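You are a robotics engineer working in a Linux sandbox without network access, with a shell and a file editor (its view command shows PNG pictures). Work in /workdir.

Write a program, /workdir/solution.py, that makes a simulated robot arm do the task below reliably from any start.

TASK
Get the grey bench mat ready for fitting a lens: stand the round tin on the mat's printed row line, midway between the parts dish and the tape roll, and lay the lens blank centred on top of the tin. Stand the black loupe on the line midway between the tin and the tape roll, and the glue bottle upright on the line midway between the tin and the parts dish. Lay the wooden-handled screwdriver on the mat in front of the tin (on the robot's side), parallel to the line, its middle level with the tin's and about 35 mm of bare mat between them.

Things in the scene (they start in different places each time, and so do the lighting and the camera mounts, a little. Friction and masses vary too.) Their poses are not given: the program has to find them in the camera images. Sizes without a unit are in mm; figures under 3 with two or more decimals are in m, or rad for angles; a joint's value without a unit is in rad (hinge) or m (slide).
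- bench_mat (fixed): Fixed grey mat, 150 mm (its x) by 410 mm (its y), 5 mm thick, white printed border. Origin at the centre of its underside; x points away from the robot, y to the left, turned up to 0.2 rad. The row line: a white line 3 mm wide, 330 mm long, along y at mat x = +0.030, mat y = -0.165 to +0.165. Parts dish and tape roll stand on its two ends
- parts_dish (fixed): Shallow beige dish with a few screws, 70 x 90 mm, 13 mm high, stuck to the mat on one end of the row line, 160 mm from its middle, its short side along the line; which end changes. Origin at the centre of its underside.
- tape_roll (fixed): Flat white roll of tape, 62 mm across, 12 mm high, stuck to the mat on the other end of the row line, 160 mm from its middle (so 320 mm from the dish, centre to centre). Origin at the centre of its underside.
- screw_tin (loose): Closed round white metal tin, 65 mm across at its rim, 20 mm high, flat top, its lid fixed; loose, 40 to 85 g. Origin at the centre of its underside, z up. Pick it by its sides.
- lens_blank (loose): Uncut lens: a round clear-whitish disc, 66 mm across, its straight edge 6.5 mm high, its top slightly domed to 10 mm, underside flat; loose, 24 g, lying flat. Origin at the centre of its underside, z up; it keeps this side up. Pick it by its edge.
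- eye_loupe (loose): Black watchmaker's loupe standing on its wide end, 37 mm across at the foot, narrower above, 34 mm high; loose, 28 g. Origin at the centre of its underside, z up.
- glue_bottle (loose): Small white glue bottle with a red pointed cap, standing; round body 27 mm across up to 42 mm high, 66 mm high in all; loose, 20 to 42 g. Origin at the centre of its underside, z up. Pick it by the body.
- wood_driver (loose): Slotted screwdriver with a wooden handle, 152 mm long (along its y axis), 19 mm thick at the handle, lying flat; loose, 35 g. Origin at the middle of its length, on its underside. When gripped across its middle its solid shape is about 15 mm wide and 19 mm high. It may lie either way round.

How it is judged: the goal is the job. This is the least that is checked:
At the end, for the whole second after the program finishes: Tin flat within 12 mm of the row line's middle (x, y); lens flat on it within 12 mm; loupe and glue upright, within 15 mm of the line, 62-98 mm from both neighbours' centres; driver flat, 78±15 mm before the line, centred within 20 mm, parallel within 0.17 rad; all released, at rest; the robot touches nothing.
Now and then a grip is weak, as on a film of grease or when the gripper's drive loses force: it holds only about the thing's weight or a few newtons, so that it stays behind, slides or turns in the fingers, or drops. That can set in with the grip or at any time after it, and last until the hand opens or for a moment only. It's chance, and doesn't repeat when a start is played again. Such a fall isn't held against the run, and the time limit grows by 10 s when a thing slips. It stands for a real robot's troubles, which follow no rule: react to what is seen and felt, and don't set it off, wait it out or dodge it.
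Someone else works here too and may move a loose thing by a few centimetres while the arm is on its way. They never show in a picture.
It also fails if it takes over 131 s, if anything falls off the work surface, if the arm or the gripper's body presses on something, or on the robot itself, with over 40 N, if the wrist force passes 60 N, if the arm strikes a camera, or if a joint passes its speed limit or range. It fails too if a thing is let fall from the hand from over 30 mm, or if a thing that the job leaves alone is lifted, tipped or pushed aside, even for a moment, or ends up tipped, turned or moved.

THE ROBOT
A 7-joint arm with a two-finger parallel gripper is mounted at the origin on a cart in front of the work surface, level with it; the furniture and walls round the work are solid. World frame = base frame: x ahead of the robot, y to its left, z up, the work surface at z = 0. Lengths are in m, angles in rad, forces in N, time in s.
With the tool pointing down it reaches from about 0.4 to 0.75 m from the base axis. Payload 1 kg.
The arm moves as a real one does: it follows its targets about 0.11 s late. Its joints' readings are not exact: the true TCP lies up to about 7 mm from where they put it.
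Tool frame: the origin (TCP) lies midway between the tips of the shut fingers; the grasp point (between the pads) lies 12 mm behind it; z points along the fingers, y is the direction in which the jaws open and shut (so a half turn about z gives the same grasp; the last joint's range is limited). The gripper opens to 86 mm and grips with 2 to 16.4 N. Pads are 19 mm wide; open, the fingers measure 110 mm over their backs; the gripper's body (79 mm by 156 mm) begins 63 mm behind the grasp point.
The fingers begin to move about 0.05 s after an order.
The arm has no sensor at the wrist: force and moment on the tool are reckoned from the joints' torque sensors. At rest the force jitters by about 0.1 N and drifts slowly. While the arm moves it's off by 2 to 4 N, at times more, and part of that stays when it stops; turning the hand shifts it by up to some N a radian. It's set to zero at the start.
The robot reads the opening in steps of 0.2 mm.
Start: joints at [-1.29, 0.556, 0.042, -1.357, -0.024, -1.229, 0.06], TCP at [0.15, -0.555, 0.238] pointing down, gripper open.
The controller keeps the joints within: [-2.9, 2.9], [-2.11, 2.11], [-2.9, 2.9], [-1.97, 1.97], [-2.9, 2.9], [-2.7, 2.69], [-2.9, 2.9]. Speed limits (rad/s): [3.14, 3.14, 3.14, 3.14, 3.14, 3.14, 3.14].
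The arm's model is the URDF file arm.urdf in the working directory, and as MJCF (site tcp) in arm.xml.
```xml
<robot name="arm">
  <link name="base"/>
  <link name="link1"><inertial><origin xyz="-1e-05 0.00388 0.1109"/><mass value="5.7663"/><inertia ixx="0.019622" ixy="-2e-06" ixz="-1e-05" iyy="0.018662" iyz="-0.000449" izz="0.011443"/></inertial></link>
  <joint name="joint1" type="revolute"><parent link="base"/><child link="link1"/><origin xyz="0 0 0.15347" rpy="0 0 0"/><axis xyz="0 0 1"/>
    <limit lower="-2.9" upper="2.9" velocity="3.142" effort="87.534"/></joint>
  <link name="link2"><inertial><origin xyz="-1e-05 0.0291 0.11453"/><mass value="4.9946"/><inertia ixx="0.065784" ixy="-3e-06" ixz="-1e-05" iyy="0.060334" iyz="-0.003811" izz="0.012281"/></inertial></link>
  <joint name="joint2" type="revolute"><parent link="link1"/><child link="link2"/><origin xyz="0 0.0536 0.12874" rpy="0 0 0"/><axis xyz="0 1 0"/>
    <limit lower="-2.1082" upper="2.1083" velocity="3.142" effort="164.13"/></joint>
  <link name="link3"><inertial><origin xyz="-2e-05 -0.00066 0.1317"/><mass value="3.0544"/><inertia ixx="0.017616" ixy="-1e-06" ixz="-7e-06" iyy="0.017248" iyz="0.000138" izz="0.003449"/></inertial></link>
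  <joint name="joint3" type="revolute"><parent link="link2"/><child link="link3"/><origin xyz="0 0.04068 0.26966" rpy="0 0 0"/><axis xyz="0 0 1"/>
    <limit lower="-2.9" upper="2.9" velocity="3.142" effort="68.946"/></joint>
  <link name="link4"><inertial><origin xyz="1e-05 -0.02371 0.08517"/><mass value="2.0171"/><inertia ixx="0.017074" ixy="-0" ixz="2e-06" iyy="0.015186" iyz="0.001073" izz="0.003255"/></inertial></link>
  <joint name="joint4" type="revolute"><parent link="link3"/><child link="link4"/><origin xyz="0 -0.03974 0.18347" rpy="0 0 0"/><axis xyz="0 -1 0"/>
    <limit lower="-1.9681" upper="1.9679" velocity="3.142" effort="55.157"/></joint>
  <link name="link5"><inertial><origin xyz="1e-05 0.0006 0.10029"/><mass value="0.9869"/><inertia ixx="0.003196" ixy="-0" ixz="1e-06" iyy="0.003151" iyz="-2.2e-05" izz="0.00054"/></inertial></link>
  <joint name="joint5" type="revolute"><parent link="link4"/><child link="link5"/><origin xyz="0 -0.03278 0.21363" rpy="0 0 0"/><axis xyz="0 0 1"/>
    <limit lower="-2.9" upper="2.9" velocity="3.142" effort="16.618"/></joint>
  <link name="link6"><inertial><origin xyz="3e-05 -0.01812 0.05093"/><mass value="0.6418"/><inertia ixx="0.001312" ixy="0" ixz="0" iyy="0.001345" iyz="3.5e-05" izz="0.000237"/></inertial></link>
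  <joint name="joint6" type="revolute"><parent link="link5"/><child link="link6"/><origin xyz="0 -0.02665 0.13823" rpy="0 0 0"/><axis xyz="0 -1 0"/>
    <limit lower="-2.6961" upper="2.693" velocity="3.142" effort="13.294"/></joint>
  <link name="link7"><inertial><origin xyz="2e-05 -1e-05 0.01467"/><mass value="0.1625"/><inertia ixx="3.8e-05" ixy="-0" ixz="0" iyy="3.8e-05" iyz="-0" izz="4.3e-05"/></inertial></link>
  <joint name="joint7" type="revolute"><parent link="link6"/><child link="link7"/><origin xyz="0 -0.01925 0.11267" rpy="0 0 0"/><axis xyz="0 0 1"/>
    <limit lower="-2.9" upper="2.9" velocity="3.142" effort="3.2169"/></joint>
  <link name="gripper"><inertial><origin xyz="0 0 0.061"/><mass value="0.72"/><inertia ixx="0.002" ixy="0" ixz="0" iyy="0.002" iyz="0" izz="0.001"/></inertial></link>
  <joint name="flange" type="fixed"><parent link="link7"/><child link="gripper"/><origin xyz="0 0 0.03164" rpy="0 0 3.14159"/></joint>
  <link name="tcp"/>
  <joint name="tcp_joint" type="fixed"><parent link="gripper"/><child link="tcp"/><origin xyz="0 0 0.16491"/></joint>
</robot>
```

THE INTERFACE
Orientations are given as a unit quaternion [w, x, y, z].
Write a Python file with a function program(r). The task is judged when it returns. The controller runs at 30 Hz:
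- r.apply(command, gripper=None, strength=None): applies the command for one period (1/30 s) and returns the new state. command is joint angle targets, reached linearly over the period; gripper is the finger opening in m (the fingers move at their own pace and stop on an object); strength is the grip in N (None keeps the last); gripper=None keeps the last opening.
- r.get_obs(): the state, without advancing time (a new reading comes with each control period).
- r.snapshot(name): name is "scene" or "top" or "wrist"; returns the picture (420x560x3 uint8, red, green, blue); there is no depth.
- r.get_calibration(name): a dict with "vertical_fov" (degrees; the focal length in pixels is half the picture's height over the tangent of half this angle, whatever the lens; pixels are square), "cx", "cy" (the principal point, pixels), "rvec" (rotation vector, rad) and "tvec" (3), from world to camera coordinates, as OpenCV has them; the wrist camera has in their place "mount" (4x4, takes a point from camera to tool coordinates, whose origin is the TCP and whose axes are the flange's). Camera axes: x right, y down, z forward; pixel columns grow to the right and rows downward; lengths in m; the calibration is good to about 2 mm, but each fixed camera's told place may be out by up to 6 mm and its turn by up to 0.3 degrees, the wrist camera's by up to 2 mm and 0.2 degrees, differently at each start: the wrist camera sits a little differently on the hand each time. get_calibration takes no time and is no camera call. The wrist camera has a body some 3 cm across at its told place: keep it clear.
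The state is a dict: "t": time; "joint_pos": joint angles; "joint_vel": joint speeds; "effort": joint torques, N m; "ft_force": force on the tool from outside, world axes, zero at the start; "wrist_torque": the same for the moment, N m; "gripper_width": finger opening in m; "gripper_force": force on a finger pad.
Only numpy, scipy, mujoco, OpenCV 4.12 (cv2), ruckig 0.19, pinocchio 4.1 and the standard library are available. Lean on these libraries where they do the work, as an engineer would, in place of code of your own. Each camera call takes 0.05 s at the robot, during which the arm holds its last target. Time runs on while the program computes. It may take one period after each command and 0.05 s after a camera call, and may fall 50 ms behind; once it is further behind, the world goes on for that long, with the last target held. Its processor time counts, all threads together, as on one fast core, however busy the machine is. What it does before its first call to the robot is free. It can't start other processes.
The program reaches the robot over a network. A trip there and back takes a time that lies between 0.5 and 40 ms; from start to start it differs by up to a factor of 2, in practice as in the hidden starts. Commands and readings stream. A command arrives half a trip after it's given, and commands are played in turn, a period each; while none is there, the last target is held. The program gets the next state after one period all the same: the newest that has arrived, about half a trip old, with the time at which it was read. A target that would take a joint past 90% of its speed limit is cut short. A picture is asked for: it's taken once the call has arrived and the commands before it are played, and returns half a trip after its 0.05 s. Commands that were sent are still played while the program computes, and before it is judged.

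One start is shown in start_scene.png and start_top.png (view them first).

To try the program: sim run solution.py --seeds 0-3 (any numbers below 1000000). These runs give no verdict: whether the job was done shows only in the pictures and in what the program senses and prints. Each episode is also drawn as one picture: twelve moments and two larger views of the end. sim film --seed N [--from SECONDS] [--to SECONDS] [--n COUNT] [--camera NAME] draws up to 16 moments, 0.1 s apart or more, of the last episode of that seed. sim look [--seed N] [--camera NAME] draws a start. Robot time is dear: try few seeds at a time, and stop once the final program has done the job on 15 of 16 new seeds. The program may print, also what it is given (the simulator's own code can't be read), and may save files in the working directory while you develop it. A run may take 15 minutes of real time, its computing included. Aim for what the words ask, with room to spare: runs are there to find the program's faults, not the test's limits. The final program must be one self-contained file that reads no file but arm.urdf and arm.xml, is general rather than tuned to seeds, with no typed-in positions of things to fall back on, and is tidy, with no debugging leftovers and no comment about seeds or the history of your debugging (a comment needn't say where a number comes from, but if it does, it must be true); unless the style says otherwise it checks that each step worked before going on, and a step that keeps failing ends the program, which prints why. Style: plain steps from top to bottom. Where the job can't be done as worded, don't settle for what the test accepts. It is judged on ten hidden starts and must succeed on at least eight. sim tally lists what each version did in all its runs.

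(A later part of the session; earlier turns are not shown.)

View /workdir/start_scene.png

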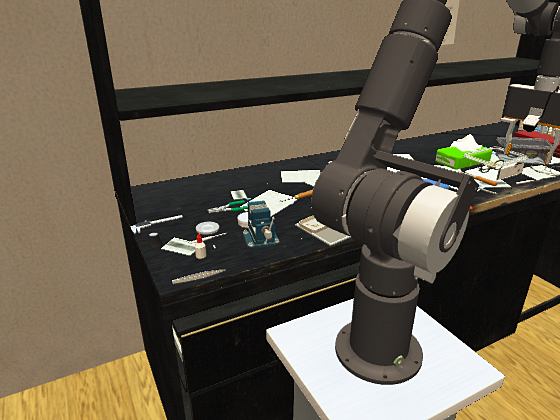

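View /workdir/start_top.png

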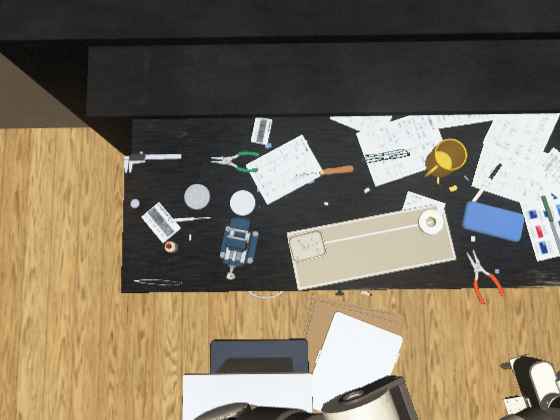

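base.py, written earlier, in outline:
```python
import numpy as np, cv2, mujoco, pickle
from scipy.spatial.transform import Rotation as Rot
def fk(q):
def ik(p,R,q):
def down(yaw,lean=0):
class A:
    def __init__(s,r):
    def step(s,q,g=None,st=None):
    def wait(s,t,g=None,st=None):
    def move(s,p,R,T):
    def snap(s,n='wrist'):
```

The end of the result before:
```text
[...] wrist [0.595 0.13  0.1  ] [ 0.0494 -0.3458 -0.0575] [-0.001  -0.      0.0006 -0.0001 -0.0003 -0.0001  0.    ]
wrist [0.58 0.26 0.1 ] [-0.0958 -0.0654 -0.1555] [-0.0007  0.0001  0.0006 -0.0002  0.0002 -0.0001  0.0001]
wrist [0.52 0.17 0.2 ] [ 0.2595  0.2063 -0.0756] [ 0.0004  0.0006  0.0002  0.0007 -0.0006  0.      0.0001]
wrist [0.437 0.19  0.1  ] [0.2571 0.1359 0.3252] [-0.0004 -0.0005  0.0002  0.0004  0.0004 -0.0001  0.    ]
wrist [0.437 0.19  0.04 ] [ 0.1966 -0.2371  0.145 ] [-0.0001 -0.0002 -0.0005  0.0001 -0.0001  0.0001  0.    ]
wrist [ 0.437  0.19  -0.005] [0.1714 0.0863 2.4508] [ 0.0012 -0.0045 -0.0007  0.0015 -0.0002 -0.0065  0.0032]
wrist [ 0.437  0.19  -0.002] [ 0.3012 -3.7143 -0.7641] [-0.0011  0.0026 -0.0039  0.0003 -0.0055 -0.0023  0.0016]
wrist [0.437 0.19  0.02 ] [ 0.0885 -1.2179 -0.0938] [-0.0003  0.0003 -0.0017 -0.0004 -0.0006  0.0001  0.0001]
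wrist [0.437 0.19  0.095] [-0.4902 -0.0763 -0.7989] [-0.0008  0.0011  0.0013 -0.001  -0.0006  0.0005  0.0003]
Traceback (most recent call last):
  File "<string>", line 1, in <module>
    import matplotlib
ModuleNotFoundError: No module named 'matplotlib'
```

```bash
cd /workdir; cat > vis0.py <<'E'
from base import *
class View:
    def __init__(s,n,c,im,q=None,*a):
        f=210/np.tan(np.radians(c['vertical_fov'])/2);s.K=np.array([[f,0,c['cx']],[0,f,c['cy']],[0,0,1]]);s.im=im
        if 'mount' in c:
            p,R=fk(q);m=c['mount'];s.R=(R@m[:3,:3]).T;s.c=p+R@m[:3,3]
        else:
            s.R=cv2.Rodrigues(np.array(c['rvec']))[0];s.c=-s.R.T@c['tvec']
    def ortho(s,x,y,z,n,res):
        A=np.array([[0,-res,x+n/2*res],[-res,0,y+n/2*res],[0,0,z]])-np.c_[np.zeros((3,2)),s.c]
        return cv2.warpPerspective(s.im,s.K@s.R@A,(n,n),flags=cv2.INTER_CUBIC|cv2.WARP_INVERSE_MAP)
l,P=pickle.load(open('d/p1.pkl','rb'))
V=[View(*p) for p in P]
if __name__=='__main__':
  dz=-.003
  I=[V[6].ortho(.665,-.21,.0095+dz,600,.0003),V[3].ortho(.665,-.21,.0095+dz,600,.0003),V[2].ortho(.54,-.15,.005+dz,600,.0003),
   V[10].ortho(.59,.02,.0+dz,600,.0002),V[13].ortho(.59,.02,.0+dz,600,.0002),V[14].ortho(.595,.13,.034+dz,600,.0002),
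   V[9].ortho(.48,.02,.08+dz,600,.0004),V[10].ortho(.48,.02,.08+dz,600,.0004),V[15].ortho(.48,.02,.08+dz,600,.0004)]
  I[5]=((I[5]/255.)**.5*255).astype('u1')
  for i in I:
    for k in range(0,600,100): i[k,::4]=(0,255,0);i[::4,k]=(0,255,0)
  cv2.imwrite('m.png',np.vstack([np.hstack(I[k:k+3]) for k in (0,3,6)])[...,::-1])
E
python3 vis0.py; mkdir -p looks; for s in $(seq 0 39); do f=$(sim look --seed $s --camera top | cut -d' ' -f2); mv $f looks/$s.png; done; ls looks | wc -l
```

View /workdir/m.png

```text
40
```

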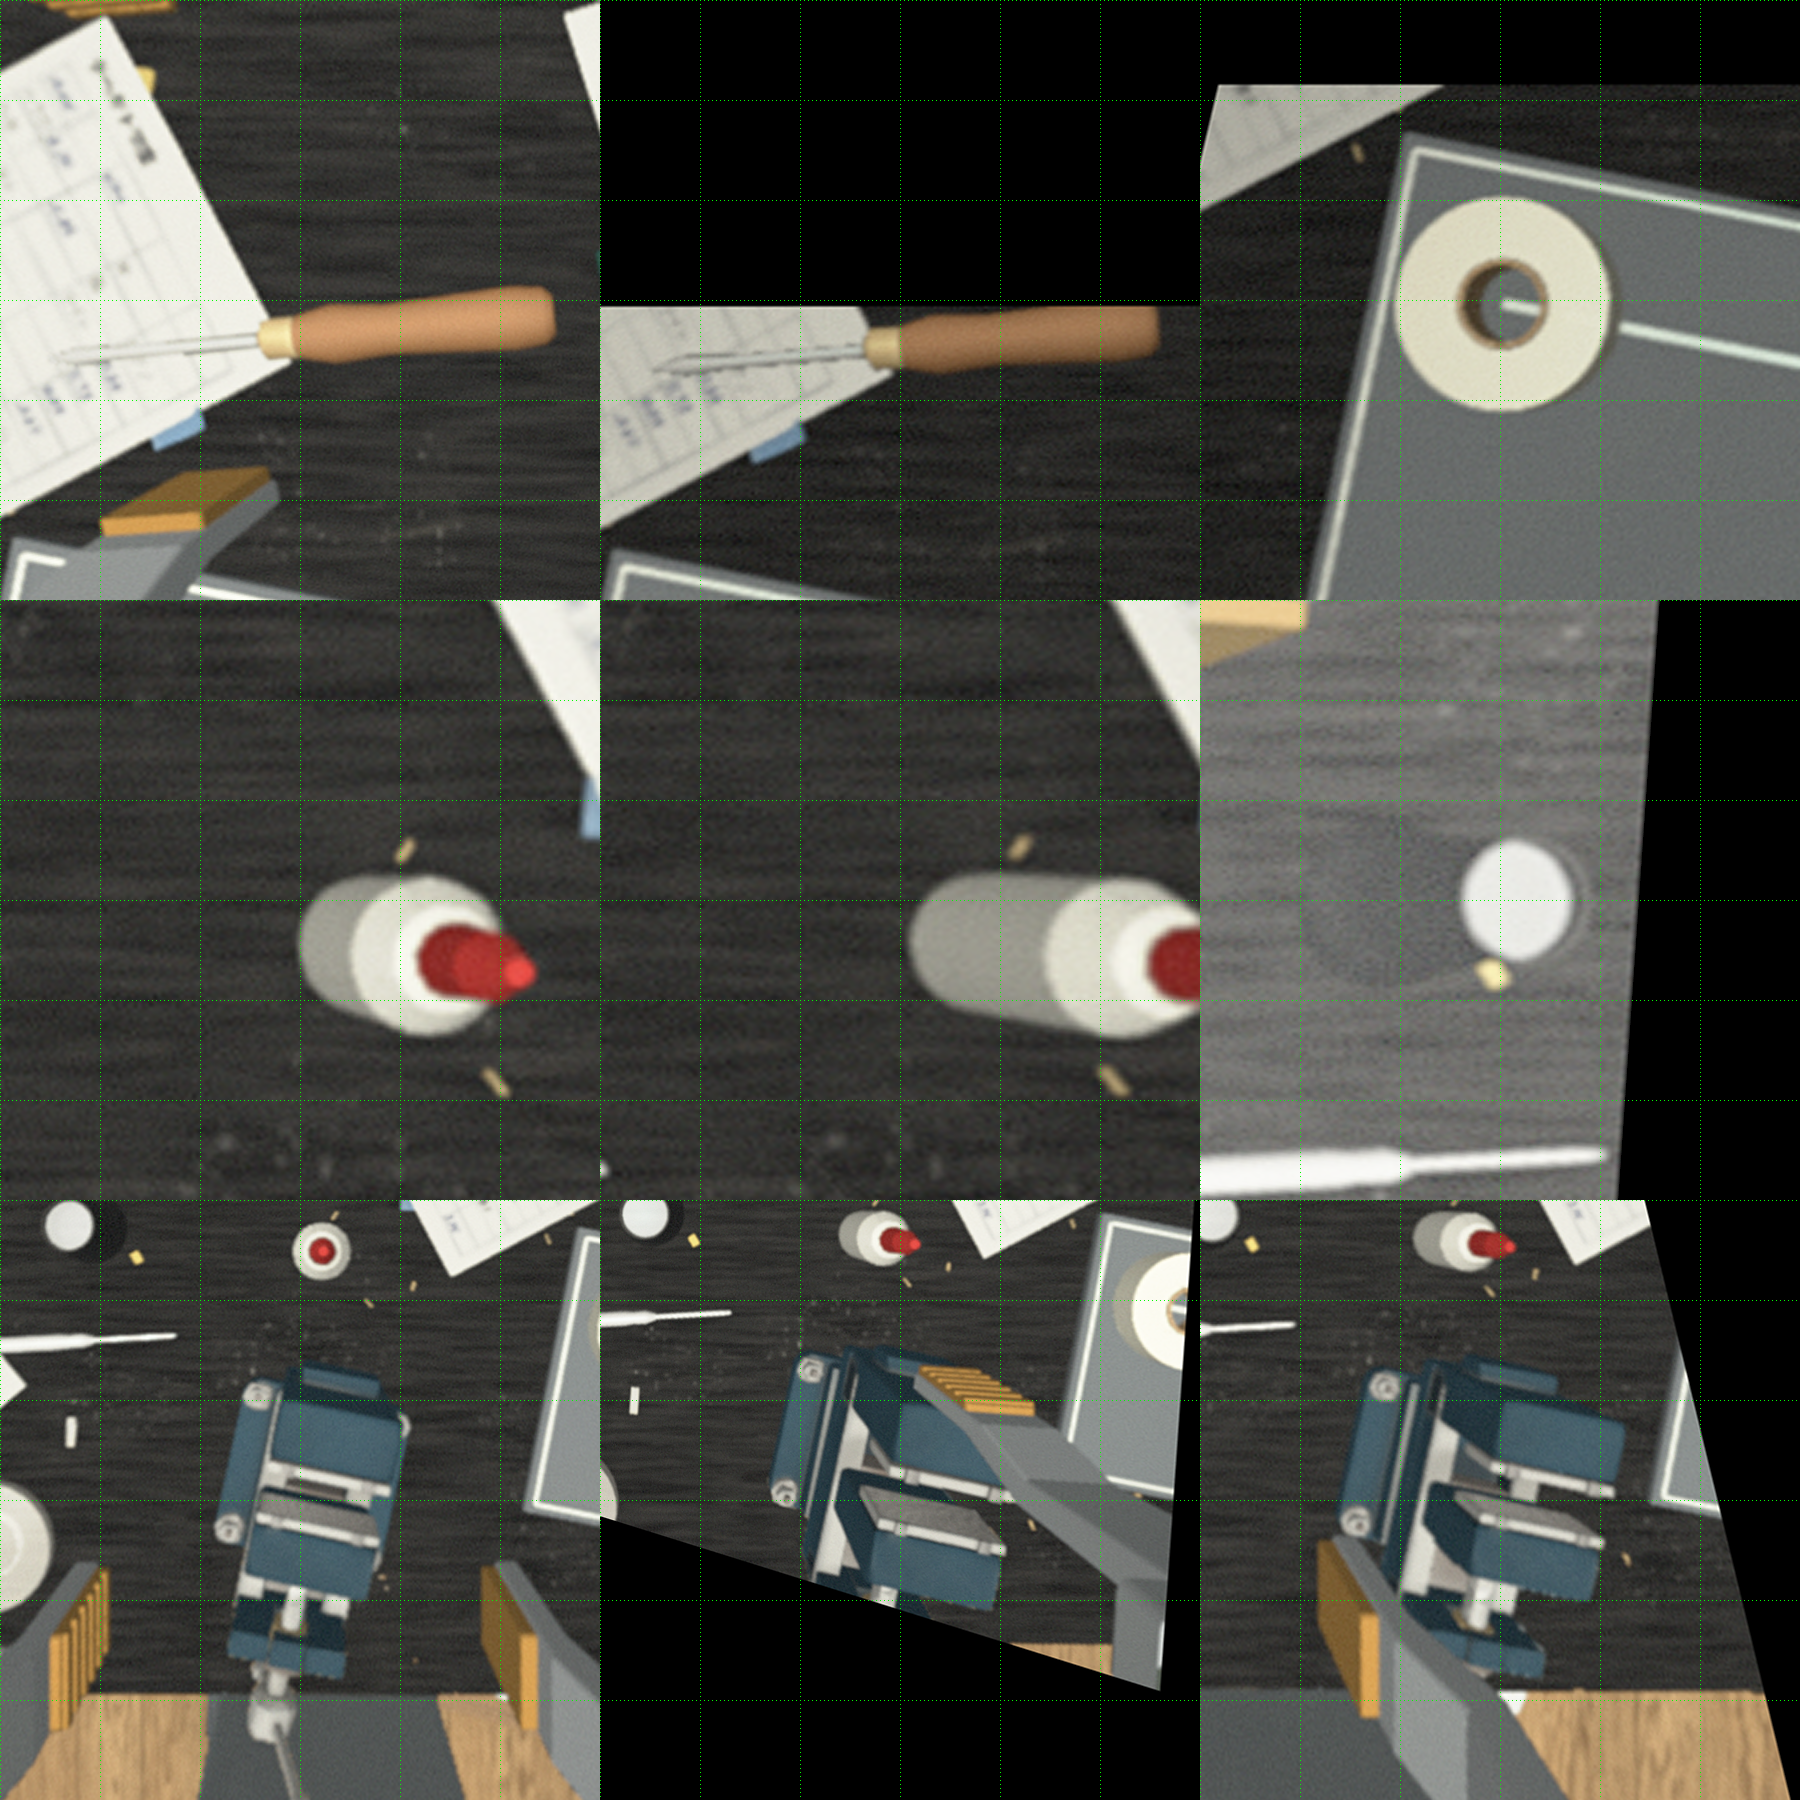

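```bash
cd /workdir; python3 -c "
import cv2,numpy as np
I=[cv2.imread(f'looks/{i}.png')[115:305,110:490] for i in range(40)]
cv2.imwrite('m.png',np.vstack([np.hstack(I[k:k+5]) for k in range(0,40,5)]))"
```

View /workdir/m.png

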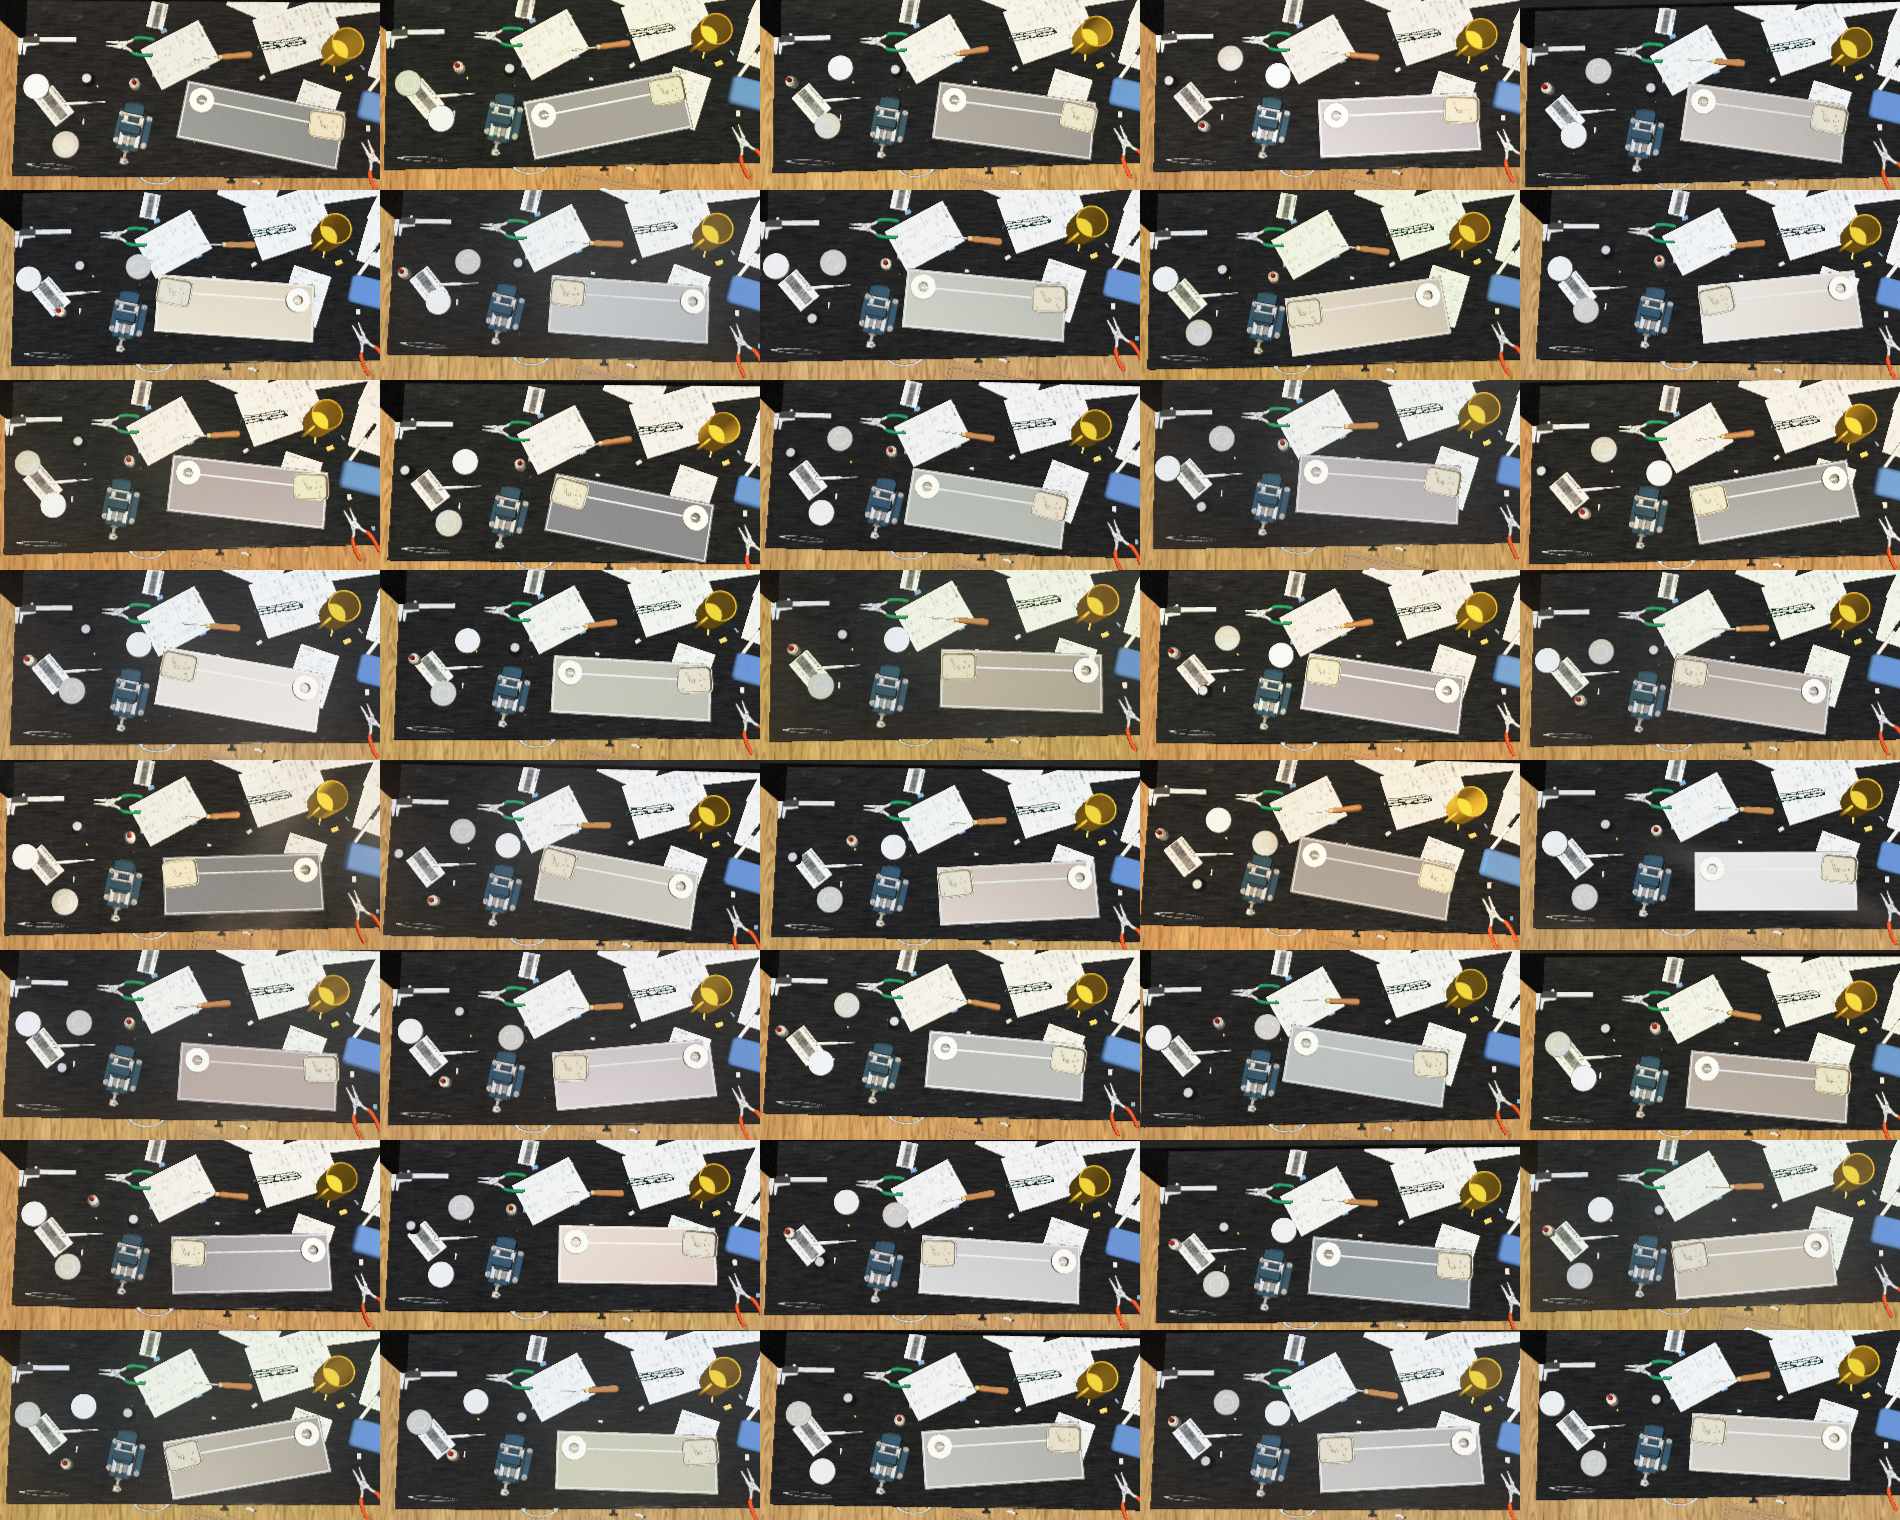

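```bash
cd /workdir; cat > solution.py <<'E'
"""Lays out the bench mat for fitting a lens.

The top camera finds the mat and the things roughly; the wrist camera measures each
thing just before it is gripped and again after it is released. Things are carried
low and round the obstacles, so that one that slips lands where it can be picked up.

A hand pose is [x, y, z, yaw, lean_x, lean_y]: the TCP, the heading of the tool's x axis
(the camera's side), and the angle and direction in which the wrist leans off the vertical.
"""
from dataclasses import dataclass, replace

import cv2
import mujoco
import numpy as np
from ruckig import InputParameter, Ruckig, Trajectory
from scipy import ndimage, optimize, sparse
from scipy.sparse.csgraph import dijkstra
from scipy.spatial.transform import Rotation

PERIOD = 1 / 30
OPEN = 0.086
GRIP_FORCE = 16.0
TRAVEL_Z = 0.12            # the empty hand clears everything on the bench at this height
CARRY_Z = 0.033            # underside of a carried thing
WRIST_LENGTH = 0.31        # TCP to joint 6
WRIST_MAX_X = 0.63         # keeps the wrist off the shelf
WRIST_MIN_RADIUS = 0.462   # keeps the elbow within its range
ATTEMPTS = 4

BENCH_LOW, BENCH_HIGH = np.array([0.37, -0.62]), np.array([0.78, 0.32])
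SHELF_X, SHELF_Z = 0.70, (0.295, 0.335)
SIDE_WALL_Y = 0.295
FIXTURE_HEIGHT = 0.10      # the vice and the mug

MAT_HALF = np.array([0.075, 0.205])
MAT_HEIGHT = 0.005
BORDER_INSET = 0.004
LINE_X, LINE_END = 0.030, 0.160
DRIVER_GAP = 0.035
DRIVER_LENGTH, HANDLE_LENGTH = 0.152, 0.079
CAP_HEIGHT = 0.051         # middle of the glue bottle's red cap


@dataclass(frozen=True)
class Shape:
    radius: float
    height: float
    grip_z: float          # fingertips above the underside
    grip_width: tuple      # openings that mean a good grip
    opening: float         # opening on the way down to it
    grip_along: float = 0  # lying things: grip point from the middle, along the heading
    length: float = 0      # lying things


SHAPES = {
    "tin": Shape(0.0325, 0.020, 0.004, (0.058, 0.069), OPEN),
    "lens": Shape(0.033, 0.010, 0.001, (0.060, 0.069), OPEN),
    "loupe": Shape(0.0185, 0.034, 0.004, (0.026, 0.041), 0.062),
    "glue": Shape(0.0135, 0.066, 0.016, (0.022, 0.031), 0.052),
    "driver": Shape(0.0095, 0.019, 0.004, (0.010, 0.023), 0.044, 0.022, DRIVER_LENGTH),
}
LYING_GLUE = Shape(0.0135, 0.027, 0.004, (0.022, 0.031), 0.052, -0.010, 0.066)


@dataclass
class Thing:
    name: str
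    xy: np.ndarray
    z: float = 0.0         # underside
    heading: float = None  # lying things: towards the driver's handle or the bottle's cap

    @property
    def shape(self):
        fallen = self.name == "glue" and self.heading is not None
        return LYING_GLUE if fallen else SHAPES[self.name]


class Failure(Exception):
    """The job can't go on."""


class Retry(Exception):
    """This attempt went wrong; the hand is empty and another can be made."""


def unit(angle):
    return np.array([np.cos(angle), np.sin(angle)])


def wrap(angle):
    return (angle + np.pi) % (2 * np.pi) - np.pi


def distance(a, b):
    return np.linalg.norm(np.subtract(a, b), axis=-1)


# ---------------------------------------------------------------- seeing

class View:
    """A picture with its camera's pose."""

    def __init__(self, image, calibration, rotation, centre):
        focal = image.shape[0] / 2 / np.tan(np.radians(calibration["vertical_fov"]) / 2)
        intrinsics = np.array([[focal, 0, calibration["cx"]], [0, focal, calibration["cy"]], [0, 0, 1]])
        self.image, self.focal, self.centre = image, focal, centre
        self.matrix = intrinsics @ rotation

    def project(self, points):
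        pixels = (points - self.centre) @ self.matrix.T
        return pixels[..., :2] / pixels[..., 2:]

    def at_height(self, xy, z, new_z):
        """Where the line of sight through (xy, z) meets another height."""
        return self.centre[:2] + (xy - self.centre[:2]) * (self.centre[2] - new_z) / (self.centre[2] - z)


class Plan:
    """A view redrawn to scale on the level plane at height z: rows along x, columns along y."""

    def __init__(self, view, low, high, z):
        self.low = np.asarray(low)
        self.step = 0.8 * (view.centre[2] - z) / view.focal
        rows, columns = ((high - self.low) / self.step).astype(int)
        offset = np.append(low, z) - view.centre
        homography = view.matrix @ np.column_stack([[0, self.step, 0], [self.step, 0, 0], offset])
        self.rgb = cv2.warpPerspective(view.image, homography, (columns, rows),
                                       flags=cv2.INTER_CUBIC | cv2.WARP_INVERSE_MAP)
        self.grey = cv2.cvtColor(self.rgb, cv2.COLOR_RGB2GRAY).astype(np.float32)

    def world(self, cells):
        return self.low + np.asarray(cells) * self.step

    def sample(self, layer, xy):
        cells = (xy - self.low) / self.step
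        return ndimage.map_coordinates(layer, np.moveaxis(cells, -1, 0), order=1)

    def colour(self, hue, spread, saturation, value):
        """Mask of a colour; hue in degrees."""
        h, s, v = cv2.split(cv2.cvtColor(cv2.GaussianBlur(self.rgb, (0, 0), 0.7), cv2.COLOR_RGB2HSV))
        return (np.abs((2.0 * h - hue + 180) % 360 - 180) < spread) & (s > saturation) & (v > value)

    def blobs(self, mask, min_area):
        """The points of each patch in the mask."""
        count, labels, stats, _ = cv2.connectedComponentsWithStats(mask.astype(np.uint8))
        return [self.world(np.argwhere(labels == k)) for k in range(1, count)
                if stats[k, cv2.CC_STAT_AREA] * self.step ** 2 > min_area]

    def circles(self, radius, min_score):
        """(score, centre) of circles, best first; the score is the share of the rim that shows."""
        smooth = cv2.GaussianBlur(self.grey, (0, 0), 1.0)
        gx, gy = cv2.Sobel(smooth, cv2.CV_32F, 0, 1), cv2.Sobel(smooth, cv2.CV_32F, 1, 0)
        edges = cv2.Canny(gy.astype(np.int16), gx.astype(np.int16), 8, 16, L2gradient=True) > 0
        angle = 2 * np.arctan2(gy, gx)
        cells = radius / self.step
        x, y = np.mgrid[-int(cells) - 4:int(cells) + 5, -int(cells) - 4:int(cells) + 5]
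        ring = np.exp(-0.5 * ((np.hypot(x, y) - cells) / 1.2) ** 2) / (2 * np.pi * cells)
        score = sum(cv2.filter2D(edges * wave(angle), -1, ring * wave(2 * np.arctan2(y, x)),
                                 borderType=cv2.BORDER_CONSTANT) for wave in (np.cos, np.sin))
        peaks = np.argwhere((score > min_score) & (score == cv2.dilate(score, np.ones((11, 11)))))
        return sorted(((score[tuple(p)], self.world(p)) for p in peaks), key=lambda c: -c[0])

    def round_about(self, xy, *radii):
        """Grey levels on circles round a point."""
        return self.sample(self.grey, xy + np.multiply.outer(radii, unit(np.arange(32) * np.pi / 16).T))


@dataclass
class Mat:
    xy: np.ndarray
    angle: float
    tape_side: int = 0     # sign of the tape roll's y on the mat

    def world(self, x, y):
        return self.xy + np.multiply.outer(x, unit(self.angle)) + np.multiply.outer(y, unit(self.angle + np.pi / 2))

    def outline(self, inset):
        """Points along the four sides, moved in by inset."""
        (x, y), s, t = MAT_HALF - inset, np.linspace(-0.95, 0.95, 60), np.linspace(-0.9, 0.9, 30)
        return np.vstack([self.world(-x, y * s), self.world(x, y * s), self.world(x * t, -y), self.world(x * t, y)])

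    def ground(self, xy):
        local = np.array([unit(self.angle), unit(self.angle + np.pi / 2)]) @ (xy - self.xy)
        return MAT_HEIGHT if np.all(np.abs(local) < MAT_HALF) else 0.0


def find_mat(view):
    """Searches the bench for a plain rectangle of the mat's size with an edge all round."""
    plan = Plan(view, BENCH_LOW - 0.06, BENCH_HIGH, MAT_HEIGHT)
    smooth = cv2.GaussianBlur(plan.grey, (0, 0), 1.0)
    slope = np.hypot(cv2.Sobel(smooth, cv2.CV_32F, 1, 0), cv2.Sobel(smooth, cv2.CV_32F, 0, 1))
    edges = np.minimum(slope / 100, 1)
    half = np.array([0.13, 0.23])
    best_score, best = 0.5, None
    for angle in np.arange(-0.24, 0.25, 0.02):
        mat = Mat(half, angle)
        plain = mat.world(*np.mgrid[-0.06:-0.01:8j, -0.19:0.19:40j].reshape(2, -1))
        template = np.zeros((2 * half / plan.step).astype(int), np.float32)
        for points, weight in ((mat.outline(0), 1), (plain, -1)):
            np.add.at(template, tuple(np.rint(points / plan.step).astype(int).T), weight / len(points))
        _, score, _, (column, row) = cv2.minMaxLoc(cv2.matchTemplate(edges, template, cv2.TM_CCORR))
        if score > best_score:
            best_score, best = score, Mat(plan.world((row, column)) + half, angle)
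    if best is None:
        raise Failure("the mat isn't in the top camera's picture")
    return best


def measure_mat(view, guess):
    """Fits the mat's edge, border and row line, and tells the tape roll's end by its round rim."""
    plan = Plan(view, guess.xy - [0.15, 0.26], guess.xy + [0.15, 0.26], MAT_HEIGHT)
    along = np.linspace(-0.11, 0.11, 60)

    def misfit(p, grey, gap):
        mat = Mat(guess.xy + p[:2] / 1000, guess.angle + p[2] / 200)
        inside, outside = (plan.sample(grey, mat.outline(side * gap - p[3] / 1000)) for side in (1, -1))
        before, line, behind = (plan.sample(grey, mat.world(LINE_X + k * 0.004, along)) for k in (-1, 0, 1))
        edge = np.tanh((inside - outside) / 150).clip(0).mean()
        return -edge - 0.3 * np.tanh((line - (before + behind) / 2) / 40).mean()

    p = np.zeros(4)
    for blur in (0.005, 0.002, 0.001):
        grey = cv2.GaussianBlur(plan.grey, (0, 0), blur / plan.step)
        simplex = p + np.vstack([np.zeros(4), np.eye(4) * blur * 1000])
        fit = optimize.minimize(misfit, p, (grey, blur), "Nelder-Mead",
                                options=dict(initial_simplex=simplex, xatol=0.1, fatol=1e-3))
        p = fit.x
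    mat = Mat(guess.xy + p[:2] / 1000, guess.angle + p[2] / 200)
    rims = {}
    for side in (-1, 1):
        end = mat.world(LINE_X, side * LINE_END)
        circles = Plan(view, end - 0.05, end + 0.05, MAT_HEIGHT + 0.012).circles
        rims[side] = sum(max((s for s, xy in circles(radius, 0) if distance(xy, end) < 0.008), default=0)
                         for radius in (0.031, 0.013))
    mat.tape_side = max(rims, key=rims.get)
    print('DBG mat', p.round(1), round(fit.fun, 2), np.round(list(rims.values()), 2))
    return mat
E
cat > t1.py <<'E'
import solution as S, cv2, numpy as np, pickle, time, os
from base import fk
np.set_printoptions(precision=4,suppress=True,linewidth=200)
l,P=pickle.load(open('d/p1.pkl','rb'))
def mk(n,c,im,q=None,*a,dz=.003):
    if 'mount' in c:
        p,R=fk(q);m=c['mount'];return S.View(im,c,(R@m[:3,:3]).T,p+R@m[:3,3]+[0,0,dz])
    R=cv2.Rodrigues(np.array(c['rvec']))[0];return S.View(im,c,R,-R.T@c['tvec'])
V=[mk(*p) for p in P]
def tops():
    if os.path.exists('d/H.pkl'): Hs=pickle.load(open('d/H.pkl','rb'))
    else:
        o=cv2.SIFT_create();m=np.zeros((420,560),'u1');m[110:300,110:]=255
        k0,d0=o.detectAndCompute(V[0].image,m);Hs=[]
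        for i in range(40):
            k,d=o.detectAndCompute(cv2.imread(f'looks/{i}.png')[...,::-1].copy(),m)
            mm=[a for a,b in cv2.BFMatcher().knnMatch(d0,d,2) if a.distance<.7*b.distance]
            A,_=cv2.estimateAffine2D(np.float32([k0[a.queryIdx].pt for a in mm]),np.float32([k[a.trainIdx].pt for a in mm]),ransacReprojThreshold=1.5)
            Hs.append(np.vstack([A,[0,0,1]]))
        pickle.dump(Hs,open('d/H.pkl','wb'))
    out=[]
    for i,H in enumerate(Hs):
        v=mk(*P[0]);v.image=cv2.imread(f'looks/{i}.png')[...,::-1].copy();v.matrix=H@v.matrix;out.append(v)
    return out
if __name__=='__main__':
    for i,v in enumerate(tops()):
        t=time.process_time();g=S.find_mat(v);t1=time.process_time();m=S.measure_mat(v,g);print(i,m,round(t1-t,2),round(time.process_time()-t1,2))
    g=S.find_mat(V[0])
    for k in (0,2,3):
        m=S.measure_mat(V[k],g);print(m)
    im=V[3].image.copy();im=cv2.resize(im,None,fx=3,fy=3,interpolation=cv2.INTER_CUBIC)
    for p in np.vstack([m.outline(0),m.world(.03,np.linspace(-.16,.16,21))]):
        cv2.circle(im,tuple((V[3].project(np.r_[p,.005])*3+1).round().astype(int)),1,(255,0,0),-1)
    cv2.imwrite('m.png',im[...,::-1])
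E
python3 t1.py | paste - -
```

View /workdir/m.png

```text
DBG mat [ 0.   3.9  0.5 -1.4] -0.63 [0.   1.99]	0 Mat(xy=array([ 0.4885, -0.3048]), angle=np.float64(-0.19770533102825272), tape_side=1) 0.07 0.06
DBG mat [-1.   2.7 -0.9 -1.6] -0.65 [0.   2.07]	1 Mat(xy=array([ 0.4834, -0.2435]), angle=np.float64(0.17539212949540361), tape_side=1) 0.08 0.05
DBG mat [ 1.1  1.7 -1.5 -0.8] -0.62 [0.   2.07]	2 Mat(xy=array([ 0.4734, -0.3029]), angle=np.float64(-0.16741389514503763), tape_side=1) 0.08 0.05
DBG mat [-1.9  2.6  1.4 -0.6] -0.61 [0.  2.1]	3 Mat(xy=array([ 0.4663, -0.3081]), angle=np.float64(0.027060188902721057), tape_side=1) 0.07 0.05
DBG mat [ 0.6 -1.9 -2.3 -0.2] -0.54 [0.31 2.13]	4 Mat(xy=array([ 0.5012, -0.2843]), angle=np.float64(-0.17141806386911487), tape_side=1) 0.07 0.05
DBG mat [ 0.9  1.4 -1.9 -0.2] -0.49 [2.03 0.  ]	5 Mat(xy=array([ 0.4954, -0.2568]), angle=np.float64(-0.08957888328651906), tape_side=-1) 0.07 0.05
DBG mat [ 0.2  1.9  1.2 -0.5] -0.5 [2.15 0.  ]	6 Mat(xy=array([ 0.4846, -0.2987]), angle=np.float64(-0.05392260320141473), tape_side=-1) 0.07 0.05
DBG mat [-0.8  0.8  1.7 -0.6] -0.55 [0.26 2.06]	7 Mat(xy=array([ 0.4876, -0.2513]), angle=np.float64(-0.11126526261781669), tape_side=1) 0.07 0.05
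DBG mat [-0.   0.8 -1.7 -0.2] -0.5 [1.97 0.  ]	8 Mat(xy=array([ 0.4763, -0.2413]), angle=np.float64(0.11173453791988357), tape_side=-1) 0.07 0.05
DBG mat [-0.3  2.2 -2.7  0. ] -0.53 [1.97 0.39]	9 Mat(xy=array([ 0.4983, -0.3025]), angle=np.float64(0.10627035515043597), tape_side=-1) 0.07 0.04
DBG mat [-1.5 -1.1 -0.8 -0.8] -0.59 [0.   2.05]	10 Mat(xy=array([ 0.5011, -0.3118]), angle=np.float64(-0.1441187362001678), tape_side=1) 0.07 0.05
DBG mat [-0.1 -1.7 -2.2 -0.7] -0.64 [2.06 0.39]	11 Mat(xy=array([ 0.4682, -0.2842]), angle=np.float64(-0.19107255647463847), tape_side=-1) 0.08 0.05
DBG mat [-1.   2.2  1.7 -0.6] -0.59 [0.26 2.03]	12 Mat(xy=array([ 0.4733, -0.2439]), angle=np.float64(-0.1316170414326203), tape_side=1) 0.07 0.05
DBG mat [-0.6 -0.   0.1 -0.9] -0.5 [0.   2.08]	13 Mat(xy=array([ 0.4979, -0.2522]), angle=np.float64(-0.09926692854569116), tape_side=1) 0.07 0.05
DBG mat [-2.1  1.7  0.3 -0.3] -0.65 [2.08 0.37]	14 Mat(xy=array([ 0.4965, -0.2969]), angle=np.float64(0.14142173920952536), tape_side=-1) 0.08 0.05
DBG mat [ 1.   3.5  2.5 -0.1] -0.43 [2.04 0.  ]	15 Mat(xy=array([ 0.4915, -0.2528]), angle=np.float64(-0.18741341429732616), tape_side=-1) 0.07 0.05
DBG mat [-0.9 -1.9 -0.9 -0.4] -0.58 [0.31 2.1 ]	16 Mat(xy=array([ 0.4855, -0.2904]), angle=np.float64(-0.064577194271517), tape_side=1) 0.07 0.05
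DBG mat [-1.8 -0.   0.8 -0.9] -0.59 [1.94 0.  ]	17 Mat(xy=array([ 0.4968, -0.3148]), angle=np.float64(-0.05581186623827908), tape_side=-1) 0.08 0.06
DBG mat [ 0.5  2.3 -2.1 -0.6] -0.63 [2.04 0.  ]	18 Mat(xy=array([ 0.4789, -0.264 ]), angle=np.float64(-0.17042976818904096), tape_side=-1) 0.08 0.06
DBG mat [-0.2  0.4  0.1 -0.4] -0.55 [2.06 0.41]	19 Mat(xy=array([ 0.4802, -0.2457]), angle=np.float64(-0.17948638251720092), tape_side=-1) 0.08 0.06
DBG mat [ 0.1 -1.8  1.3 -1.5] -0.57 [1.91 0.39]	20 Mat(xy=array([ 0.4744, -0.2883]), angle=np.float64(0.006316473725128063), tape_side=-1) 0.08 0.06
DBG mat [ 0.1  3.1 -1.8 -0.3] -0.54 [2.06 0.  ]	21 Mat(xy=array([ 0.4946, -0.2754]), angle=np.float64(-0.1688261680105051), tape_side=-1) 0.08 0.05
DBG mat [-0.7  0.4 -0.3  0.1] -0.58 [1.94 0.24]	22 Mat(xy=array([ 0.4776, -0.3104]), angle=np.float64(0.058701136888739326), tape_side=-1) 0.07 0.05
DBG mat [-1.2  1.6  0.7 -0.6] -0.57 [0.   2.05]	23 Mat(xy=array([ 0.4913, -0.2728]), angle=np.float64(-0.1565513239253459), tape_side=1) 0.07 0.05
DBG mat [-0.3  3.3 -0.  -1. ] -0.46 [0.36 2.04]	24 Mat(xy=array([ 0.476 , -0.2913]), angle=np.float64(-0.0001471780561198418), tape_side=1) 0.07 0.06
DBG mat [-0.5  2.2  0.8 -0.8] -0.49 [0.   2.16]	25 Mat(xy=array([ 0.4698, -0.3308]), angle=np.float64(-0.05600945609473522), tape_side=1) 0.07 0.05
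DBG mat [ 0.4  0.2 -3.8 -0.3] -0.52 [2.08 0.32]	26 Mat(xy=array([ 0.4828, -0.3085]), angle=np.float64(0.08087454062035472), tape_side=-1) 0.07 0.05
DBG mat [-1.7  3.2  1.3 -0.5] -0.6 [0.   1.98]	27 Mat(xy=array([ 0.4908, -0.3015]), angle=np.float64(-0.07347737058863552), tape_side=1) 0.07 0.05
DBG mat [-1.2 -0.9  1.9 -0.3] -0.52 [0.33 2.05]	28 Mat(xy=array([ 0.4974, -0.251 ]), angle=np.float64(-0.1904489233369258), tape_side=1) 0.07 0.05
DBG mat [-0.9  2.9  0.5 -0.7] -0.6 [0.   2.15]	29 Mat(xy=array([ 0.4654, -0.2836]), angle=np.float64(-0.09768961521755314), tape_side=1) 0.07 0.05
DBG mat [ 0.2 -2.4 -1.4 -0.6] -0.6 [2.16 0.41]	30 Mat(xy=array([ 0.4725, -0.2909]), angle=np.float64(0.03303874370858907), tape_side=-1) 0.07 0.05
DBG mat [ 0.6 -3.7 -2.5 -0.3] -0.53 [0.   2.14]	31 Mat(xy=array([ 0.4991, -0.3245]), angle=np.float64(-0.012500674312727299), tape_side=1) 0.07 0.05
DBG mat [ 1.2  1.5 -2.7 -0.1] -0.57 [2.1 0. ]	32 Mat(xy=array([ 0.4694, -0.279 ]), angle=np.float64(-0.07331573917115403), tape_side=-1) 0.07 0.05
DBG mat [ 0.6  3.  -1.  -1.4] -0.61 [0.33 2.02]	33 Mat(xy=array([ 0.481 , -0.2774]), angle=np.float64(-0.10516247741332921), tape_side=1) 0.07 0.05
DBG mat [-0.6  1.6 -0.6 -1.1] -0.52 [2.17 0.32]	34 Mat(xy=array([ 0.4636, -0.2506]), angle=np.float64(0.05686955048077481), tape_side=-1) 0.07 0.05
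DBG mat [ 0.2  3.  -0.9 -0.6] -0.56 [2.08 0.  ]	35 Mat(xy=array([ 0.4765, -0.2876]), angle=np.float64(0.17525850180645478), tape_side=-1) 0.07 0.05
DBG mat [-0.1  3.6 -0.5 -0.2] -0.5 [0.   2.06]	36 Mat(xy=array([ 0.4701, -0.293 ]), angle=np.float64(-0.04256794570351001), tape_side=1) 0.07 0.04
DBG mat [-1.2  0.3 -0.4 -0.5] -0.59 [0.33 2.07]	37 Mat(xy=array([ 0.4913, -0.27  ]), angle=np.float64(0.07802038905333672), tape_side=1) 0.07 0.05
DBG mat [-0.  -1.4 -2.  -0.3] -0.59 [2. 0.]	38 Mat(xy=array([ 0.4824, -0.3061]), angle=np.float64(0.050050507104027496), tape_side=-1) 0.07 0.05
DBG mat [-1.2  2.1 -0.4 -0.3] -0.57 [2.18 0.  ]	39 Mat(xy=array([ 0.4832, -0.2804]), angle=np.float64(-0.08193005386697344), tape_side=-1) 0.07 0.04
DBG mat [ 0.1  3.9  0.5 -1.4] -0.63 [0.   1.94]	Mat(xy=array([ 0.4885, -0.3048]), angle=np.float64(-0.19765047670537475), tape_side=1)
DBG mat [-11.6   1.7   0.5  -2.5] -0.6 [0.55 2.05]	Mat(xy=array([ 0.4768, -0.307 ]), angle=np.float64(-0.19771461368383292), tape_side=1)
DBG mat [-12.1   1.2   0.5  -2.1] -0.61 [0.38 2.08]	Mat(xy=array([ 0.4763, -0.3075]), angle=np.float64(-0.19765717366176394), tape_side=1)
```

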